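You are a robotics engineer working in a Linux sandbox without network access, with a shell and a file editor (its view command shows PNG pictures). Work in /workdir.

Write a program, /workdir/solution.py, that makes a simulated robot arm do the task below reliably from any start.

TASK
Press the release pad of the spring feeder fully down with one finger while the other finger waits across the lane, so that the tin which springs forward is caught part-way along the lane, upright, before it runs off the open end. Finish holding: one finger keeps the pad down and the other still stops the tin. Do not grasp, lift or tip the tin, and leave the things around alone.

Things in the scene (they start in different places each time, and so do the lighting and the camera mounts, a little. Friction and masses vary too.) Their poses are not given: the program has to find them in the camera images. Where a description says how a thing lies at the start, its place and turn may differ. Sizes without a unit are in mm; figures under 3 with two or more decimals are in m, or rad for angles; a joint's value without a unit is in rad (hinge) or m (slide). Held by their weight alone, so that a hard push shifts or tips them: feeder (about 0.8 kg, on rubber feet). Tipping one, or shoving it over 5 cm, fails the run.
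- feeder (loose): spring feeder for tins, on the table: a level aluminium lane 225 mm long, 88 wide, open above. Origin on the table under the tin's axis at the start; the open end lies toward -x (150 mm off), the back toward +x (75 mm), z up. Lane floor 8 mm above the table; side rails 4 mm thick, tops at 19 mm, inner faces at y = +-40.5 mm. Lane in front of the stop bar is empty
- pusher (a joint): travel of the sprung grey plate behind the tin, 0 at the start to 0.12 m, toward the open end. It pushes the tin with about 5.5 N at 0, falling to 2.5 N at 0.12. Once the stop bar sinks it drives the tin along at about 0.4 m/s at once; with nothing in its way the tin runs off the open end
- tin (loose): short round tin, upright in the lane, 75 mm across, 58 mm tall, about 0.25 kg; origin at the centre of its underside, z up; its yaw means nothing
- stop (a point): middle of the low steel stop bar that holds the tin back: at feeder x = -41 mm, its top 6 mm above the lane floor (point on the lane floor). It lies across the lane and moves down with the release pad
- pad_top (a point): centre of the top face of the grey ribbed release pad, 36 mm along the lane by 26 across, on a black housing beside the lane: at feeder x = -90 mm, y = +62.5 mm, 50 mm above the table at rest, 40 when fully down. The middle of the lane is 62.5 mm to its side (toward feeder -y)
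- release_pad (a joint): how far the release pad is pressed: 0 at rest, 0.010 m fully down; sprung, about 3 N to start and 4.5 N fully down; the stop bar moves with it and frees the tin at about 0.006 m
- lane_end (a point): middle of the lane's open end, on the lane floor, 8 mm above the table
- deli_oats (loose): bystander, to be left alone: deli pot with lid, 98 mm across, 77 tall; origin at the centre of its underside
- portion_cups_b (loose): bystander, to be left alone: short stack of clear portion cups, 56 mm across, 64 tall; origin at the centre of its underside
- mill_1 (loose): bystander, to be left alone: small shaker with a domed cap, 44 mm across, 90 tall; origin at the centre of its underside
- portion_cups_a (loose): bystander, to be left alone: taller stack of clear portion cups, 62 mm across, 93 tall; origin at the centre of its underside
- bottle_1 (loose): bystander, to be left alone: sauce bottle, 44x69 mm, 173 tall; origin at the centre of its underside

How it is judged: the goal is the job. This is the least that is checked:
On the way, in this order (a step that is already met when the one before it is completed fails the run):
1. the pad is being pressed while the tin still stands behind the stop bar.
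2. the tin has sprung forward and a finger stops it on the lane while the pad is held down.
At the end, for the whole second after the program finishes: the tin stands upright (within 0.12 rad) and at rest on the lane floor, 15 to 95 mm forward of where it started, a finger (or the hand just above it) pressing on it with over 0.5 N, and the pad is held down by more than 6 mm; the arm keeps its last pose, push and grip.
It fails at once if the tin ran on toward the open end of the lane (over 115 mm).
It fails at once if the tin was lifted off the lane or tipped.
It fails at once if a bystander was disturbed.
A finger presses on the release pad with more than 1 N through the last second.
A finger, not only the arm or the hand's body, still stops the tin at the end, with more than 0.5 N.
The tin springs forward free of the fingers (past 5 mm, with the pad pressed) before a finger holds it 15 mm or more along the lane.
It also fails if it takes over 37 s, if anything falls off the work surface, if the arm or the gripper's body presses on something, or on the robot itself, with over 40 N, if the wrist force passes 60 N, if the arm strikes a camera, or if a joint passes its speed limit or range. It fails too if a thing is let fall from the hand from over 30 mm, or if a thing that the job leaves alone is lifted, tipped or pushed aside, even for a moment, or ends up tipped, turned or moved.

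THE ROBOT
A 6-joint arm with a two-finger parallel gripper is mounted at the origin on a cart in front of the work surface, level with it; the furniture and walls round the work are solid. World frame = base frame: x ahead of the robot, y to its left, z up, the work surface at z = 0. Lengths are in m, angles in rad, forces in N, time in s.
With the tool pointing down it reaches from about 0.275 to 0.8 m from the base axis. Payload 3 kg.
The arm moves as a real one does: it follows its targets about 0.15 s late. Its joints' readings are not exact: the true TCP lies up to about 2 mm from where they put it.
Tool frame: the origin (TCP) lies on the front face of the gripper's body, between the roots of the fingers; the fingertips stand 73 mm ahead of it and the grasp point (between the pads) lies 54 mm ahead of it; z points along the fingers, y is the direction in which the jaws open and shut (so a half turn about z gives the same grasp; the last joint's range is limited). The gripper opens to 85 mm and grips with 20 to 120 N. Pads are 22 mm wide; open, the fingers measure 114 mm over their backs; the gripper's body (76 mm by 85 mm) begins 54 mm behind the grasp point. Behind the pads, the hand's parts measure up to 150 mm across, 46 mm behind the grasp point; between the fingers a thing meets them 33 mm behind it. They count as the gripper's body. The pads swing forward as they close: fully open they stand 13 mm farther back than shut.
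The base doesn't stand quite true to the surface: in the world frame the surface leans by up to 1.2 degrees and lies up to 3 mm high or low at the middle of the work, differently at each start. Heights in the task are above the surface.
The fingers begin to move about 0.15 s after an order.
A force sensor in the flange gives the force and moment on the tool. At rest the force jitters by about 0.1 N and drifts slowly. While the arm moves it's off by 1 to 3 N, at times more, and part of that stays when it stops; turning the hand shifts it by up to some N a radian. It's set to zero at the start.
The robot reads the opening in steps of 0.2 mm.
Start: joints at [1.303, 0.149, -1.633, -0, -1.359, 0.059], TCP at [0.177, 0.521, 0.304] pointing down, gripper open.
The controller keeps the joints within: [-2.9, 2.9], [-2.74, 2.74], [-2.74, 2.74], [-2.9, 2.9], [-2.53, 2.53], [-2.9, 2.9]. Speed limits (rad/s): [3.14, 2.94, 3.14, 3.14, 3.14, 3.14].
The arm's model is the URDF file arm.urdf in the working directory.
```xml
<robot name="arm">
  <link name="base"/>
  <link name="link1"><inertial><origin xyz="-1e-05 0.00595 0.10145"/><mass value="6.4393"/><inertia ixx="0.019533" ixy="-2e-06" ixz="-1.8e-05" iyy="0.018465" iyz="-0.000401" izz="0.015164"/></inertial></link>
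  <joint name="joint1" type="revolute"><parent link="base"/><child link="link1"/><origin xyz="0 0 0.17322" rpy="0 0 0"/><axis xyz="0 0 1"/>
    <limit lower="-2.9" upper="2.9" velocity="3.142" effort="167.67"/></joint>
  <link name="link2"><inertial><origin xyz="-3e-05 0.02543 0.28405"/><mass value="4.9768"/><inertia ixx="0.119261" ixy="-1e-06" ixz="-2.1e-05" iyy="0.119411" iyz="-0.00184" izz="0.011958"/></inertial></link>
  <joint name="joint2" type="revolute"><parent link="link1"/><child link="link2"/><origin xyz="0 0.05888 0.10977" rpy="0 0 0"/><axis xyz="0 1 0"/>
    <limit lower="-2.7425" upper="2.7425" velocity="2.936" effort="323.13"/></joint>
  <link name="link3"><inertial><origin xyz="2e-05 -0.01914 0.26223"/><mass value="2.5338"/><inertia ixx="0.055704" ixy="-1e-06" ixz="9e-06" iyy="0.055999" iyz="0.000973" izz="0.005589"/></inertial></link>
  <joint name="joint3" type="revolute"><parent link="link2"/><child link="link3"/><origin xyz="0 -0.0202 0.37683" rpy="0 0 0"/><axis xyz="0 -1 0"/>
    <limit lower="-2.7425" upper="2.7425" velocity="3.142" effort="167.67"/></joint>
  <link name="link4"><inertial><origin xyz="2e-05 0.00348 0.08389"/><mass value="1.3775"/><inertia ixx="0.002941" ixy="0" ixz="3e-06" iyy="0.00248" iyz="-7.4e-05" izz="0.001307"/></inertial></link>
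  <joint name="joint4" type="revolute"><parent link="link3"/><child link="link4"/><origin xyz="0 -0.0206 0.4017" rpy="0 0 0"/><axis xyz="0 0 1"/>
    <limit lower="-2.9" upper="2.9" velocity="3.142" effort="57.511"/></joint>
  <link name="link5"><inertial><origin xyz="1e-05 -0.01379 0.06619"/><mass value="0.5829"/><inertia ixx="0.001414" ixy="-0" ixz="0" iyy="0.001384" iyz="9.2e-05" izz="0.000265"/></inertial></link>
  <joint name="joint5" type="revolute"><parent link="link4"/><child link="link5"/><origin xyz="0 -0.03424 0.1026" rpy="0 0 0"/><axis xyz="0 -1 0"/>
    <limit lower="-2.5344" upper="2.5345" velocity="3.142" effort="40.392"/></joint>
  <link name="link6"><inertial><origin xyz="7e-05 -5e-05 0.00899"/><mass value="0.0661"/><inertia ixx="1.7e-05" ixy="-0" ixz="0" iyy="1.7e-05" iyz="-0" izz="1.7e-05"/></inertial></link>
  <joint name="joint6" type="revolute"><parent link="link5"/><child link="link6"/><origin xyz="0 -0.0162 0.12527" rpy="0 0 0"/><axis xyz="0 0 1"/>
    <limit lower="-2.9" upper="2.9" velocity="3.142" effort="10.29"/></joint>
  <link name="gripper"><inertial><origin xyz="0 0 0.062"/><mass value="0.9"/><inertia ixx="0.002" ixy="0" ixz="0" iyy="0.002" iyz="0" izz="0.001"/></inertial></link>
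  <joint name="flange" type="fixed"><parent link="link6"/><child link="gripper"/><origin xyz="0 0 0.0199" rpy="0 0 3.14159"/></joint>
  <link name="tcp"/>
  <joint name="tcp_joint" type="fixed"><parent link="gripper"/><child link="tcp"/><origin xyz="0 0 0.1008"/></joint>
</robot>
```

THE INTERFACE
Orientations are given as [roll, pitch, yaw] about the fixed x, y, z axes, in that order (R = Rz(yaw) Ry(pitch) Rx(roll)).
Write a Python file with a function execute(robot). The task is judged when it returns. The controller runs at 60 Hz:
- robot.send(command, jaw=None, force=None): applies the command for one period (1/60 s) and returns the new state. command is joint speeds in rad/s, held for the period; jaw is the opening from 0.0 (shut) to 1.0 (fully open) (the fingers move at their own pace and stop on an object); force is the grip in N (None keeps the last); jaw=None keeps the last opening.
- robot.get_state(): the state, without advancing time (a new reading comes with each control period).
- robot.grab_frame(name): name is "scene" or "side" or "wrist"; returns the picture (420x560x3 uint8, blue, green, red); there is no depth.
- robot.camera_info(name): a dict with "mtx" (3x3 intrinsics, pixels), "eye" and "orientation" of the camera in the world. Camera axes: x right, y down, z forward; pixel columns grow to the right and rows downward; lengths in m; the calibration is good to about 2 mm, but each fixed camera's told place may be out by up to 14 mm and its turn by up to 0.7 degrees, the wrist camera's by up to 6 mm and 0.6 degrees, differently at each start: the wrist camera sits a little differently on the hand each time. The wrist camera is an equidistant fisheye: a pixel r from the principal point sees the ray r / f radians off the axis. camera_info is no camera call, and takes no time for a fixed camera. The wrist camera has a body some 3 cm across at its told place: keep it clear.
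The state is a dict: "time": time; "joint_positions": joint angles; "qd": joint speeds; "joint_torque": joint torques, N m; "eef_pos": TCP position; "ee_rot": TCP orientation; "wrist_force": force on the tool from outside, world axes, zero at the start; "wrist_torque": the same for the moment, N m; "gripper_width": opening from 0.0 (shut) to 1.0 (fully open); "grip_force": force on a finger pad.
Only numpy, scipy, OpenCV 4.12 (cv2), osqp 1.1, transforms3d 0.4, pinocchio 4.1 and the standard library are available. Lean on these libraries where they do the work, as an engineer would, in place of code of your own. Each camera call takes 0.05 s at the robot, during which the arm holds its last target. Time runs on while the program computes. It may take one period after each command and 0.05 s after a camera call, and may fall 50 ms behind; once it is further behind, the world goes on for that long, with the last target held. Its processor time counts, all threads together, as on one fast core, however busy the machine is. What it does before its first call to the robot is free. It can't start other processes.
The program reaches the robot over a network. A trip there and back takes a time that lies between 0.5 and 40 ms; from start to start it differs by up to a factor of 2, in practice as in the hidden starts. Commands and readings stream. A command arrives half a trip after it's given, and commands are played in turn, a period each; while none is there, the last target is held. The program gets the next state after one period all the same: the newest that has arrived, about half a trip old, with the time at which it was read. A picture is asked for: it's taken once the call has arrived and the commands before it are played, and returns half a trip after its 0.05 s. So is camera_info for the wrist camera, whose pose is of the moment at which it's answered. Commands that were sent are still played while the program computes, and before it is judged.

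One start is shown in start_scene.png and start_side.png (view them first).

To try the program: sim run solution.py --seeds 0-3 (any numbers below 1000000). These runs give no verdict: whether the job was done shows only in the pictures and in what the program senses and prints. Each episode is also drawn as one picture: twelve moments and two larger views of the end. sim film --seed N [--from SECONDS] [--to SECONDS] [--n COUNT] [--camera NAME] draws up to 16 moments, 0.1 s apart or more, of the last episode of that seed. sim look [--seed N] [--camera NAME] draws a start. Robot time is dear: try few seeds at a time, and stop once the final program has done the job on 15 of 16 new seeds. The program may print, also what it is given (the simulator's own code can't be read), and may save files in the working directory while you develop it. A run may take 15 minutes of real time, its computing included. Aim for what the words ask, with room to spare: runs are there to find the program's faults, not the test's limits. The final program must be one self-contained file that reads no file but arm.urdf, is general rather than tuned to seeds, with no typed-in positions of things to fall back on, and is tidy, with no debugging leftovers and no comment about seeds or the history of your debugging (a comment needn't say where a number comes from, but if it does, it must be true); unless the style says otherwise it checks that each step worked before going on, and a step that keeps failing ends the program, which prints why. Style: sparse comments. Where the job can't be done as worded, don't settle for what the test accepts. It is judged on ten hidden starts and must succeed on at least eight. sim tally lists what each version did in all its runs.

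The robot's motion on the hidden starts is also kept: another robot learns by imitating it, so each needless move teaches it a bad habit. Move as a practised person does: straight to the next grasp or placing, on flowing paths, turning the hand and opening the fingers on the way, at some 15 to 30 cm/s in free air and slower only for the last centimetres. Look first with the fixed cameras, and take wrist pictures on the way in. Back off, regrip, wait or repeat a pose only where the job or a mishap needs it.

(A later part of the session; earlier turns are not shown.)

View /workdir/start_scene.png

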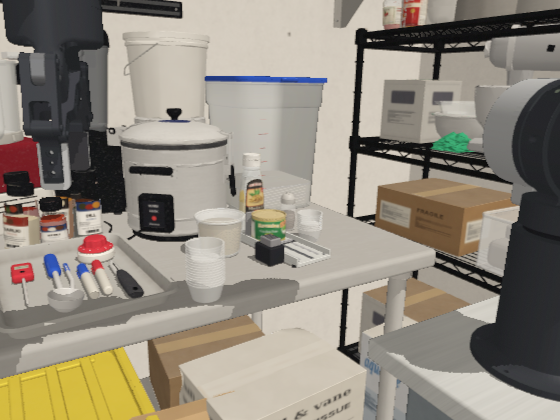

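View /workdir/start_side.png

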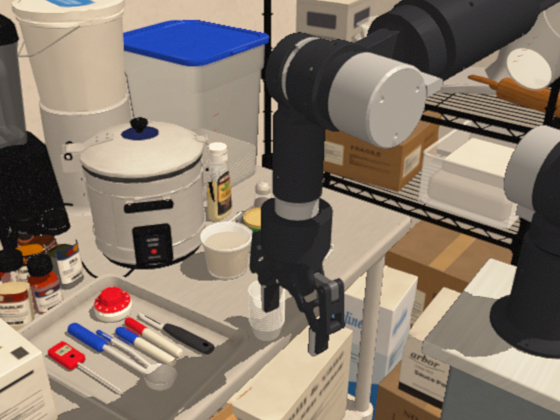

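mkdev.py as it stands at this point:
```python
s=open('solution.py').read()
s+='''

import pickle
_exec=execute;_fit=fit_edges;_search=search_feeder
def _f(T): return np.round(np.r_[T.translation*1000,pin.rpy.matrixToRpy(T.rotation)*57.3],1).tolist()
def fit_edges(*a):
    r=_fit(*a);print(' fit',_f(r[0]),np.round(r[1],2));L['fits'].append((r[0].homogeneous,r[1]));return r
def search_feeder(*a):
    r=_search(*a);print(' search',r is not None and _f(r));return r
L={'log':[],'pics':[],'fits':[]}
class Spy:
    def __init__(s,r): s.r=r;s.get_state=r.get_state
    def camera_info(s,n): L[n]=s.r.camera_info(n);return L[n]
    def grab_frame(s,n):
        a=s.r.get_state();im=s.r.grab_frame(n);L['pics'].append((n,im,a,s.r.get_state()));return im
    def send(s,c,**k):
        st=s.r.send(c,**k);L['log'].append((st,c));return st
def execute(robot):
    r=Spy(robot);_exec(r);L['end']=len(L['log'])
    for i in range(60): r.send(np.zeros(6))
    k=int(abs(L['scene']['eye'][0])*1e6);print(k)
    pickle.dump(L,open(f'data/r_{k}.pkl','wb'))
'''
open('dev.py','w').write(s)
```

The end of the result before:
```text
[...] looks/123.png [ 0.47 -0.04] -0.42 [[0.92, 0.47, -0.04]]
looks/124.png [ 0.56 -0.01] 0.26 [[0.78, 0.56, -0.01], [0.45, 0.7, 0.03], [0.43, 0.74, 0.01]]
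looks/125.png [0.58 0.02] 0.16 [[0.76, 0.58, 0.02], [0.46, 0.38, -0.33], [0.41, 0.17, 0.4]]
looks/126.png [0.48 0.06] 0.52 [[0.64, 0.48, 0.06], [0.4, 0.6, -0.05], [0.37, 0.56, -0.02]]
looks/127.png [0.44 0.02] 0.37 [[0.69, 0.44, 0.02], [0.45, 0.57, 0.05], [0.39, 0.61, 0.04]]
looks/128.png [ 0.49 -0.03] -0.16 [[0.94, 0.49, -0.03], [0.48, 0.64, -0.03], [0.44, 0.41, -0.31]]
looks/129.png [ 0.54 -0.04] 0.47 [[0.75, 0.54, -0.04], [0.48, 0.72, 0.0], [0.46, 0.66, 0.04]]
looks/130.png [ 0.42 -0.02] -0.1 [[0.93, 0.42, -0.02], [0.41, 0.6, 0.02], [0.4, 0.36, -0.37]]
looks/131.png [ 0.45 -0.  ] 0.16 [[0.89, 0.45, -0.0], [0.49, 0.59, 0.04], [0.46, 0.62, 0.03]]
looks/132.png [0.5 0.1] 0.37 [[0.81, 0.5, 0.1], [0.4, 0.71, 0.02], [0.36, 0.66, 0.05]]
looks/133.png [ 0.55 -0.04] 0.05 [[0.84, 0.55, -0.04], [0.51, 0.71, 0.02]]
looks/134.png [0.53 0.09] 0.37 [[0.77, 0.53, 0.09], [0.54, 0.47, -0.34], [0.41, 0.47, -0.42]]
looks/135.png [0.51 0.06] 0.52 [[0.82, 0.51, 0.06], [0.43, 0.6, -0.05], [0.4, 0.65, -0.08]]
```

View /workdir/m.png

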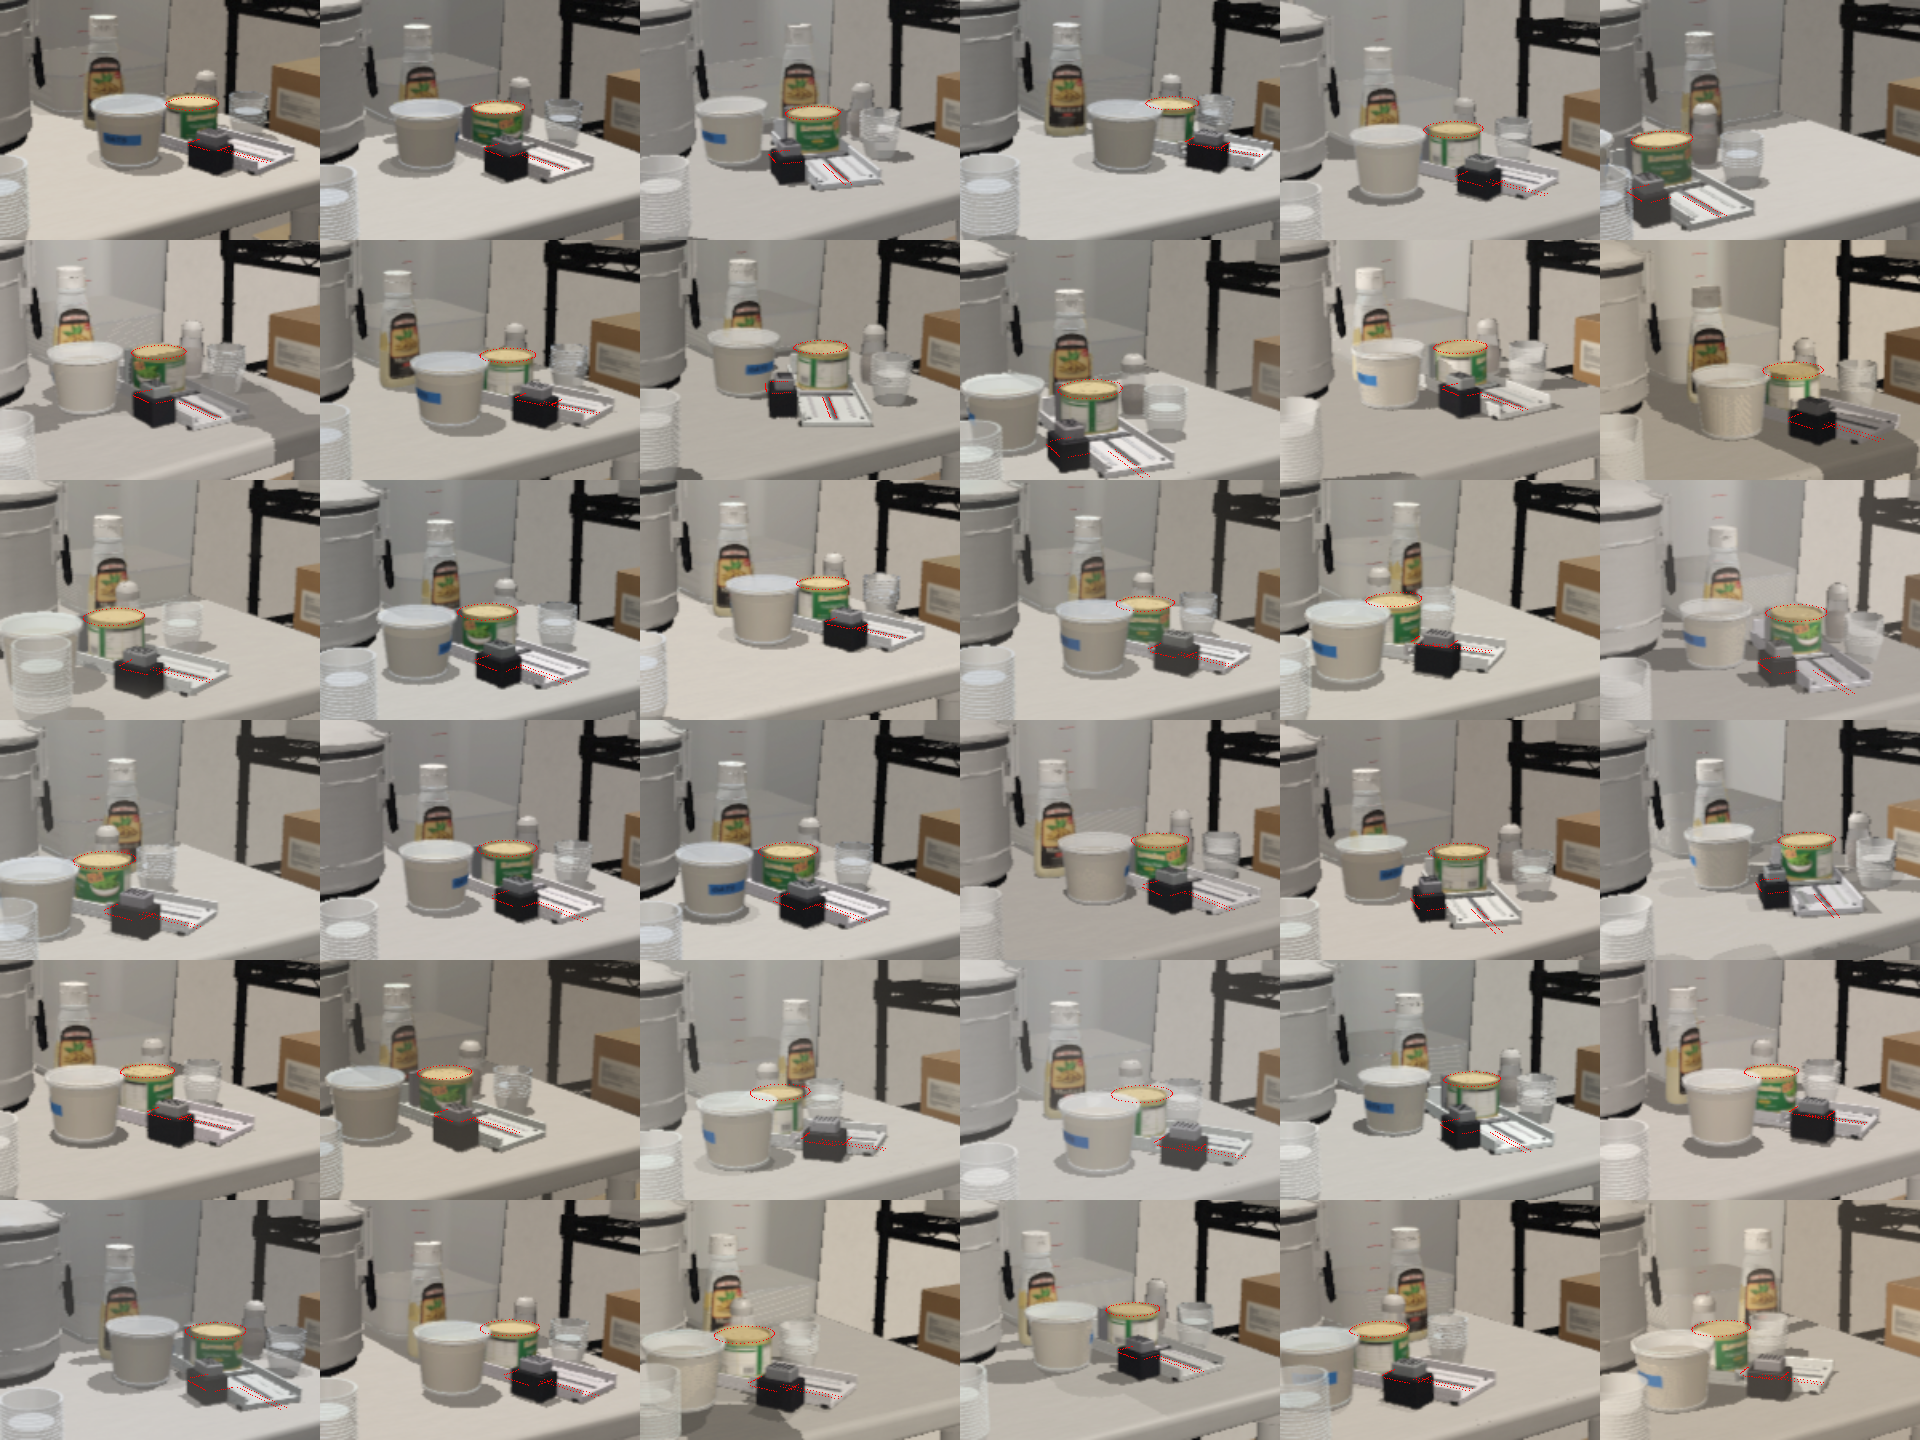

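```bash
cd /workdir; python3 mkdev.py; sim run dev.py --seeds 0-1
cat > t6.py <<'E'
import pickle,sys,numpy as np
np.set_printoptions(precision=2,suppress=True,linewidth=150)
L=pickle.load(open(f'data/r_{sys.argv[1]}.pkl','rb'));lg=L['log']
for i in range(1,len(lg)):
    s,p=lg[i][0],lg[i-1][0]
    if i%(3 if s['eef_pos'][2]<.135 and i<L['end'] else 10)==0:
        print(round(s['time'],2),s['eef_pos']*1000,round(s['ee_rot'][2],2),int(np.linalg.norm(s['eef_pos']-p['eef_pos'])/max(1e-3,s['time']-p['time'])*1000),s['wrist_force'],s['wrist_torque'],round(s['gripper_width'],3))
print([(p[2]['time'],p[3]['time']) for p in L['pics']])
E
python3 t6.py 280203
```

```text
seed 0: ran (6.73 s)
  peaks (forces smoothed over 0.04 s; joint_speed as a share of its limit): {'wrist_N': 11.3, 'joint_speed': 0.39}
  printed:
     search [538.0, -25.0, 0.0, 0.0, 0.0, -39.0]
     fit [-2.9, 1.3, -2.5, 0.1, -0.0, -0.0] [0.92]
     search [562.0, -25.0, 0.0, 0.0, 0.0, -39.0]
     fit [559.5, -20.3, 5.0, -0.1, -0.0, -37.8] [0.81 0.94 1.  ]
     fit [563.2, -26.9, -2.8, -0.2, -0.2, -38.9] [0.72 1.   1.  ]
    touch 0.006095450617945322 [ 2.89745893 -7.11941953 -0.34997353] 3.6833
    Holding: pad pressed 9.0 mm with 10.0 N; tin caught after 43 mm, pushing with 5.7 N.
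    280203
seed 1: ran (6.62 s, 0.06 s of it while the program computed)
  peaks (forces smoothed over 0.04 s; joint_speed as a share of its limit): {'wrist_N': 11.88, 'joint_speed': 0.29}
  printed:
     search [534.0, 87.0, 0.0, 0.0, 0.0, 30.0]
     fit [-1.9, -4.6, -1.7, 0.0, -0.0, -0.0] [0.99]
     search [558.0, 79.0, 0.0, 0.0, 0.0, 36.0]
     fit [562.0, 73.6, -4.9, -0.1, 0.0, 36.6] [0.36 0.67 1.  ]
     fit [560.7, 75.2, -4.6, -0.1, -0.0, 36.0] [0.75 1.   1.  ]
    touch 0.005886408366395451 [-1.8728613  -0.44472894 -0.26754664] 3.6417
    Holding: pad pressed 9.0 mm with 10.3 N; tin caught after 43 mm, pushing with 6.2 N.
    255464
seed 0 drawn, picture: /workdir/pics/film_6_0.png
seed 1 drawn, picture: /workdir/pics/film_6_1.png
2 run
0.28 [176.47 520.73 303.38] 1.24 1 [ 0.16 -0.44 -0.47] [-0.01 -0.    0.  ] 0.959
0.45 [180.55 513.17 303.96] 1.25 116 [-0.29  0.81  0.83] [ 0.03  0.06 -0.  ] 0.692
0.62 [197.84 487.83 303.54] 1.24 232 [-1.44  1.12 -0.65] [ 0.04  0.02 -0.01] 0.653
0.78 [222.27 451.72 303.99] 1.21 275 [-1.95  0.42  0.34] [ 0.02  0.01 -0.01] 0.653
0.95 [248.16 413.31 304.15] 1.15 278 [-0.65 -1.24 -1.09] [0.01 0.   0.  ] 0.653
1.12 [274.29 374.97 304.05] 1.07 277 [-0.49  1.11 -0.05] [-0.   -0.01  0.  ] 0.653
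1.28 [300.52 336.67 303.74] 0.97 279 [-0.53  0.03  0.45] [-0.01 -0.03 -0.  ] 0.653
1.45 [326.68 298.16 303.14] 0.82 279 [ 1.51 -2.29 -0.1 ] [-0.02 -0.06 -0.01] 0.653
1.62 [352.47 259.29 302.05] 0.64 279 [1.75 0.35 1.08] [-0.04 -0.08 -0.02] 0.653
1.78 [377.5  220.02 301.21] 0.42 279 [ 0.15 -0.88 -0.99] [-0.07 -0.1  -0.03] 0.653
1.95 [400.94 180.37 296.93] 0.15 277 [ 5.8  -3.28 -0.94] [-0.12 -0.11 -0.04] 0.653
2.17 [429.7  137.12 289.07] -0.2 202 [ 2.21 -4.55 -0.7 ] [-0.15 -0.09 -0.05] 0.653
2.33 [457.72 107.6  279.56] -0.47 278 [ 4.19 -3.6   0.91] [-0.21 -0.12 -0.07] 0.653
2.5 [484.59  79.94 256.48] -0.63 259 [ 2.88 -7.42  0.04] [-0.27 -0.14 -0.07] 0.653
2.67 [501.03  65.38 225.72] -0.66 196 [ 3.58 -7.18  0.15] [-0.26 -0.14 -0.08] 0.653
2.88 [507.24  60.22 190.71] -0.66 150 [ 3.21 -8.1   0.68] [-0.24 -0.09 -0.07] 0.653
3.05 [510.55  57.47 164.52] -0.67 154 [ 3.23 -8.06  1.04] [-0.24 -0.12 -0.08] 0.653
3.22 [511.9   55.41 143.79] -0.67 97 [ 2.92 -8.08  0.53] [-0.24 -0.11 -0.07] 0.653
3.37 [512.61  54.7  132.76] -0.68 57 [ 2.86 -8.09 -0.01] [-0.25 -0.1  -0.07] 0.653
3.42 [512.76  54.59 130.16] -0.68 49 [ 2.41 -7.22  0.34] [-0.24 -0.11 -0.08] 0.653
3.47 [512.87  54.51 127.94] -0.68 42 [ 2.73 -6.83 -0.06] [-0.23 -0.1  -0.07] 0.653
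3.52 [512.95  54.45 126.03] -0.68 36 [ 3.17 -6.64 -0.41] [-0.23 -0.1  -0.07] 0.653
3.57 [513.    54.41 124.41] -0.68 30 [ 3.05 -7.66  0.06] [-0.24 -0.1  -0.08] 0.653
3.62 [513.05  54.37 122.99] -0.68 27 [ 2.78 -7.17 -0.5 ] [-0.24 -0.1  -0.08] 0.653
3.67 [513.11  54.36 121.68] -0.68 25 [ 2.37 -6.35  2.63] [ 0.02 -0.06 -0.05] 0.653
3.72 [513.17  54.38 120.54] -0.68 22 [ 1.37 -5.96  3.48] [ 0.06  0.13 -0.01] 0.653
3.77 [513.17  54.38 119.36] -0.68 24 [ 1.52 -5.9   3.86] [ 0.1   0.15 -0.  ] 0.653
3.82 [513.18  54.39 118.09] -0.68 25 [ 1.92 -5.39  4.02] [0.18 0.19 0.  ] 0.653
3.87 [513.17  54.39 116.78] -0.68 26 [ 1.44 -5.24  3.93] [0.24 0.2  0.01] 0.653
3.92 [513.19  54.37 115.52] -0.68 24 [ 1.89 -5.76  3.14] [ 0.13  0.09 -0.01] 0.653
3.97 [513.18  54.39 114.42] -0.68 20 [ 1.54 -5.5   3.55] [ 0.17  0.09 -0.01] 0.653
4.02 [513.02  54.52 113.55] -0.68 16 [ 0.77 -1.25  4.84] [ 0.5   0.24 -0.05] 0.653
4.07 [512.97  54.38 113.1 ] -0.68 6 [-0.77 -2.6  10.76] [ 0.51  0.6  -0.24] 0.653
4.12 [512.99  54.4  112.82] -0.68 4 [-0.46 -3.72  8.95] [ 0.36  0.56 -0.22] 0.653
4.17 [513.    54.4  112.64] -0.68 3 [-0.97 -3.61  8.85] [ 0.37  0.58 -0.21] 0.653
4.22 [513.    54.4  112.51] -0.68 2 [-0.7  -3.22  9.35] [ 0.39  0.63 -0.21] 0.653
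4.27 [513.01  54.4  112.42] -0.68 1 [-1.06 -3.27  9.12] [ 0.39  0.65 -0.2 ] 0.653
4.32 [513.02  54.41 112.37] -0.68 1 [-0.96 -2.93  8.89] [ 0.4   0.65 -0.2 ] 0.653
4.37 [513.02  54.41 112.33] -0.68 1 [-1.2  -3.02  9.39] [ 0.38  0.67 -0.2 ] 0.653
4.6 [513.03  54.41 112.29] -0.68 0 [-1.06 -2.99  9.67] [ 0.39  0.68 -0.2 ] 0.653
4.77 [513.03  54.41 112.28] -0.68 0 [-1.33 -3.22  9.55] [ 0.39  0.68 -0.2 ] 0.653
4.93 [513.03  54.41 112.28] -0.68 0 [-1.15 -3.02  9.68] [ 0.38  0.68 -0.19] 0.653
5.1 [513.03  54.41 112.28] -0.68 0 [-1.17 -3.25  9.6 ] [ 0.38  0.69 -0.2 ] 0.653
5.27 [513.03  54.41 112.28] -0.68 0 [-1.03 -3.23  9.77] [ 0.38  0.68 -0.19] 0.653
5.43 [513.03  54.41 112.28] -0.68 0 [-1.21 -2.96  9.5 ] [ 0.39  0.68 -0.2 ] 0.653
[(0.0, 0.05), (0.05, 0.1), (2.0, 2.05), (2.6833, 2.7333), (4.3833, 4.4333)]
```

View /workdir/pics/film_6_0.png

```bash
cd /workdir; python3 t6.py 255464 | tail -28; python3 -c "
import pickle,cv2,numpy as np
cv2.imwrite('m.png',np.vstack([np.hstack([p[1] for p in pickle.load(open(f'data/r_{k}.pkl','rb'))['pics'][2:5]]) for k in (280203,255464)]))"
```

View /workdir/m.png

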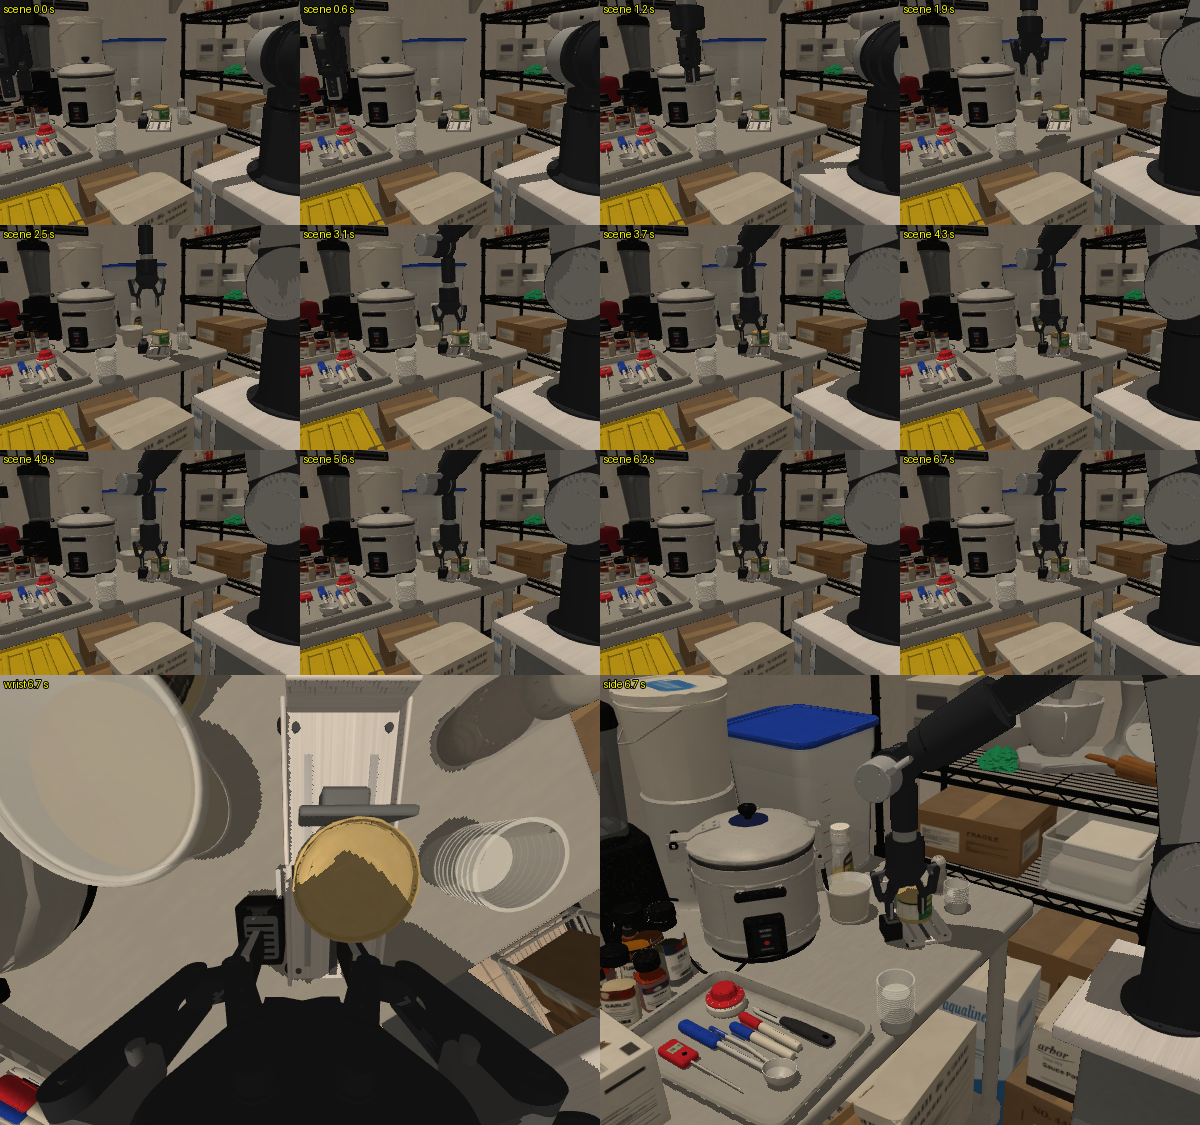

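```text
3.27 [470.04  46.72 133.29] 0.63 61 [-1.21 -0.27 -0.56] [-0.    0.01 -0.  ] 0.653
3.33 [470.02  46.72 130.47] 0.63 53 [-2.15 -0.16 -0.15] [-0.    0.    0.01] 0.653
3.38 [470.02  46.72 128.05] 0.63 46 [-2.2  -0.5  -0.22] [-0.01  0.01  0.  ] 0.653
3.42 [470.01  46.72 125.95] 0.63 40 [-1.09 -0.01  0.32] [-0.    0.01  0.01] 0.653
3.48 [469.99  46.71 124.13] 0.63 34 [-1.35 -0.46  0.13] [ 0.    0.01 -0.  ] 0.653
3.52 [469.98  46.71 122.6 ] 0.63 29 [-2.46 -0.29 -0.05] [-0.    0.01  0.  ] 0.653
3.58 [469.97  46.71 121.24] 0.63 26 [-1.55 -0.52 -0.3 ] [-0.    0.01  0.01] 0.653
3.62 [469.98  46.72 120.01] 0.63 22 [-2.48 -0.51  3.12] [0.09 0.3  0.02] 0.653
3.67 [469.97  46.72 118.86] 0.63 22 [-3.03 -0.46  3.45] [0.1  0.29 0.03] 0.653
3.73 [469.97  46.71 117.66] 0.63 24 [-2.74 -0.08  3.31] [0.09 0.38 0.04] 0.653
3.77 [469.95  46.71 116.38] 0.63 25 [-3.19  0.06  3.98] [0.1  0.4  0.04] 0.653
3.83 [469.93  46.71 115.05] 0.63 26 [-3.34 -0.2   3.71] [0.12 0.42 0.04] 0.653
3.88 [469.94  46.71 113.78] 0.63 24 [-3.6   0.27  3.35] [0.12 0.41 0.04] 0.653
3.92 [469.9   46.7  112.67] 0.63 20 [-3.33 -0.3   3.6 ] [0.15 0.31 0.02] 0.653
3.98 [469.52  46.64 111.81] 0.62 17 [-5.06 -2.83  8.04] [-0.59  0.25 -0.14] 0.653
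4.03 [469.62  46.59 111.34] 0.62 8 [-6.57 -4.49  9.41] [-0.72  0.69 -0.12] 0.653
4.08 [469.62  46.59 111.06] 0.62 5 [-5.31 -4.1   8.56] [-0.69  0.59 -0.11] 0.653
4.12 [469.64  46.59 110.87] 0.62 3 [-6.37 -4.57  9.64] [-0.77  0.73 -0.11] 0.653
4.17 [469.65  46.59 110.74] 0.62 2 [-6.3  -4.51  9.74] [-0.77  0.78 -0.11] 0.653
4.22 [469.66  46.59 110.65] 0.62 1 [-6.55 -4.63 10.09] [-0.79  0.82 -0.11] 0.653
4.28 [469.66  46.6  110.59] 0.62 1 [-6.43 -4.49  9.59] [-0.78  0.78 -0.1 ] 0.653
4.49 [469.66  46.6  110.56] 0.62 0 [-6.78 -4.34  9.96] [-0.79  0.84 -0.11] 0.653
4.66 [469.66  46.6  110.56] 0.62 0 [-6.73 -4.63  9.82] [-0.79  0.83 -0.11] 0.653
4.83 [469.66  46.6  110.56] 0.62 0 [-6.63 -4.36  9.93] [-0.78  0.84 -0.11] 0.653
4.99 [469.66  46.6  110.56] 0.62 0 [-6.93 -4.74  9.99] [-0.79  0.83 -0.1 ] 0.653
5.16 [469.66  46.6  110.56] 0.62 0 [-6.66 -4.64  9.86] [-0.78  0.84 -0.11] 0.653
5.33 [469.66  46.6  110.56] 0.62 0 [-6.86 -4.73 10.23] [-0.79  0.84 -0.1 ] 0.653
[(0.0, 0.05), (0.05, 0.1), (1.8667, 1.9167), (2.6583, 2.7083), (4.275, 4.325)]
```

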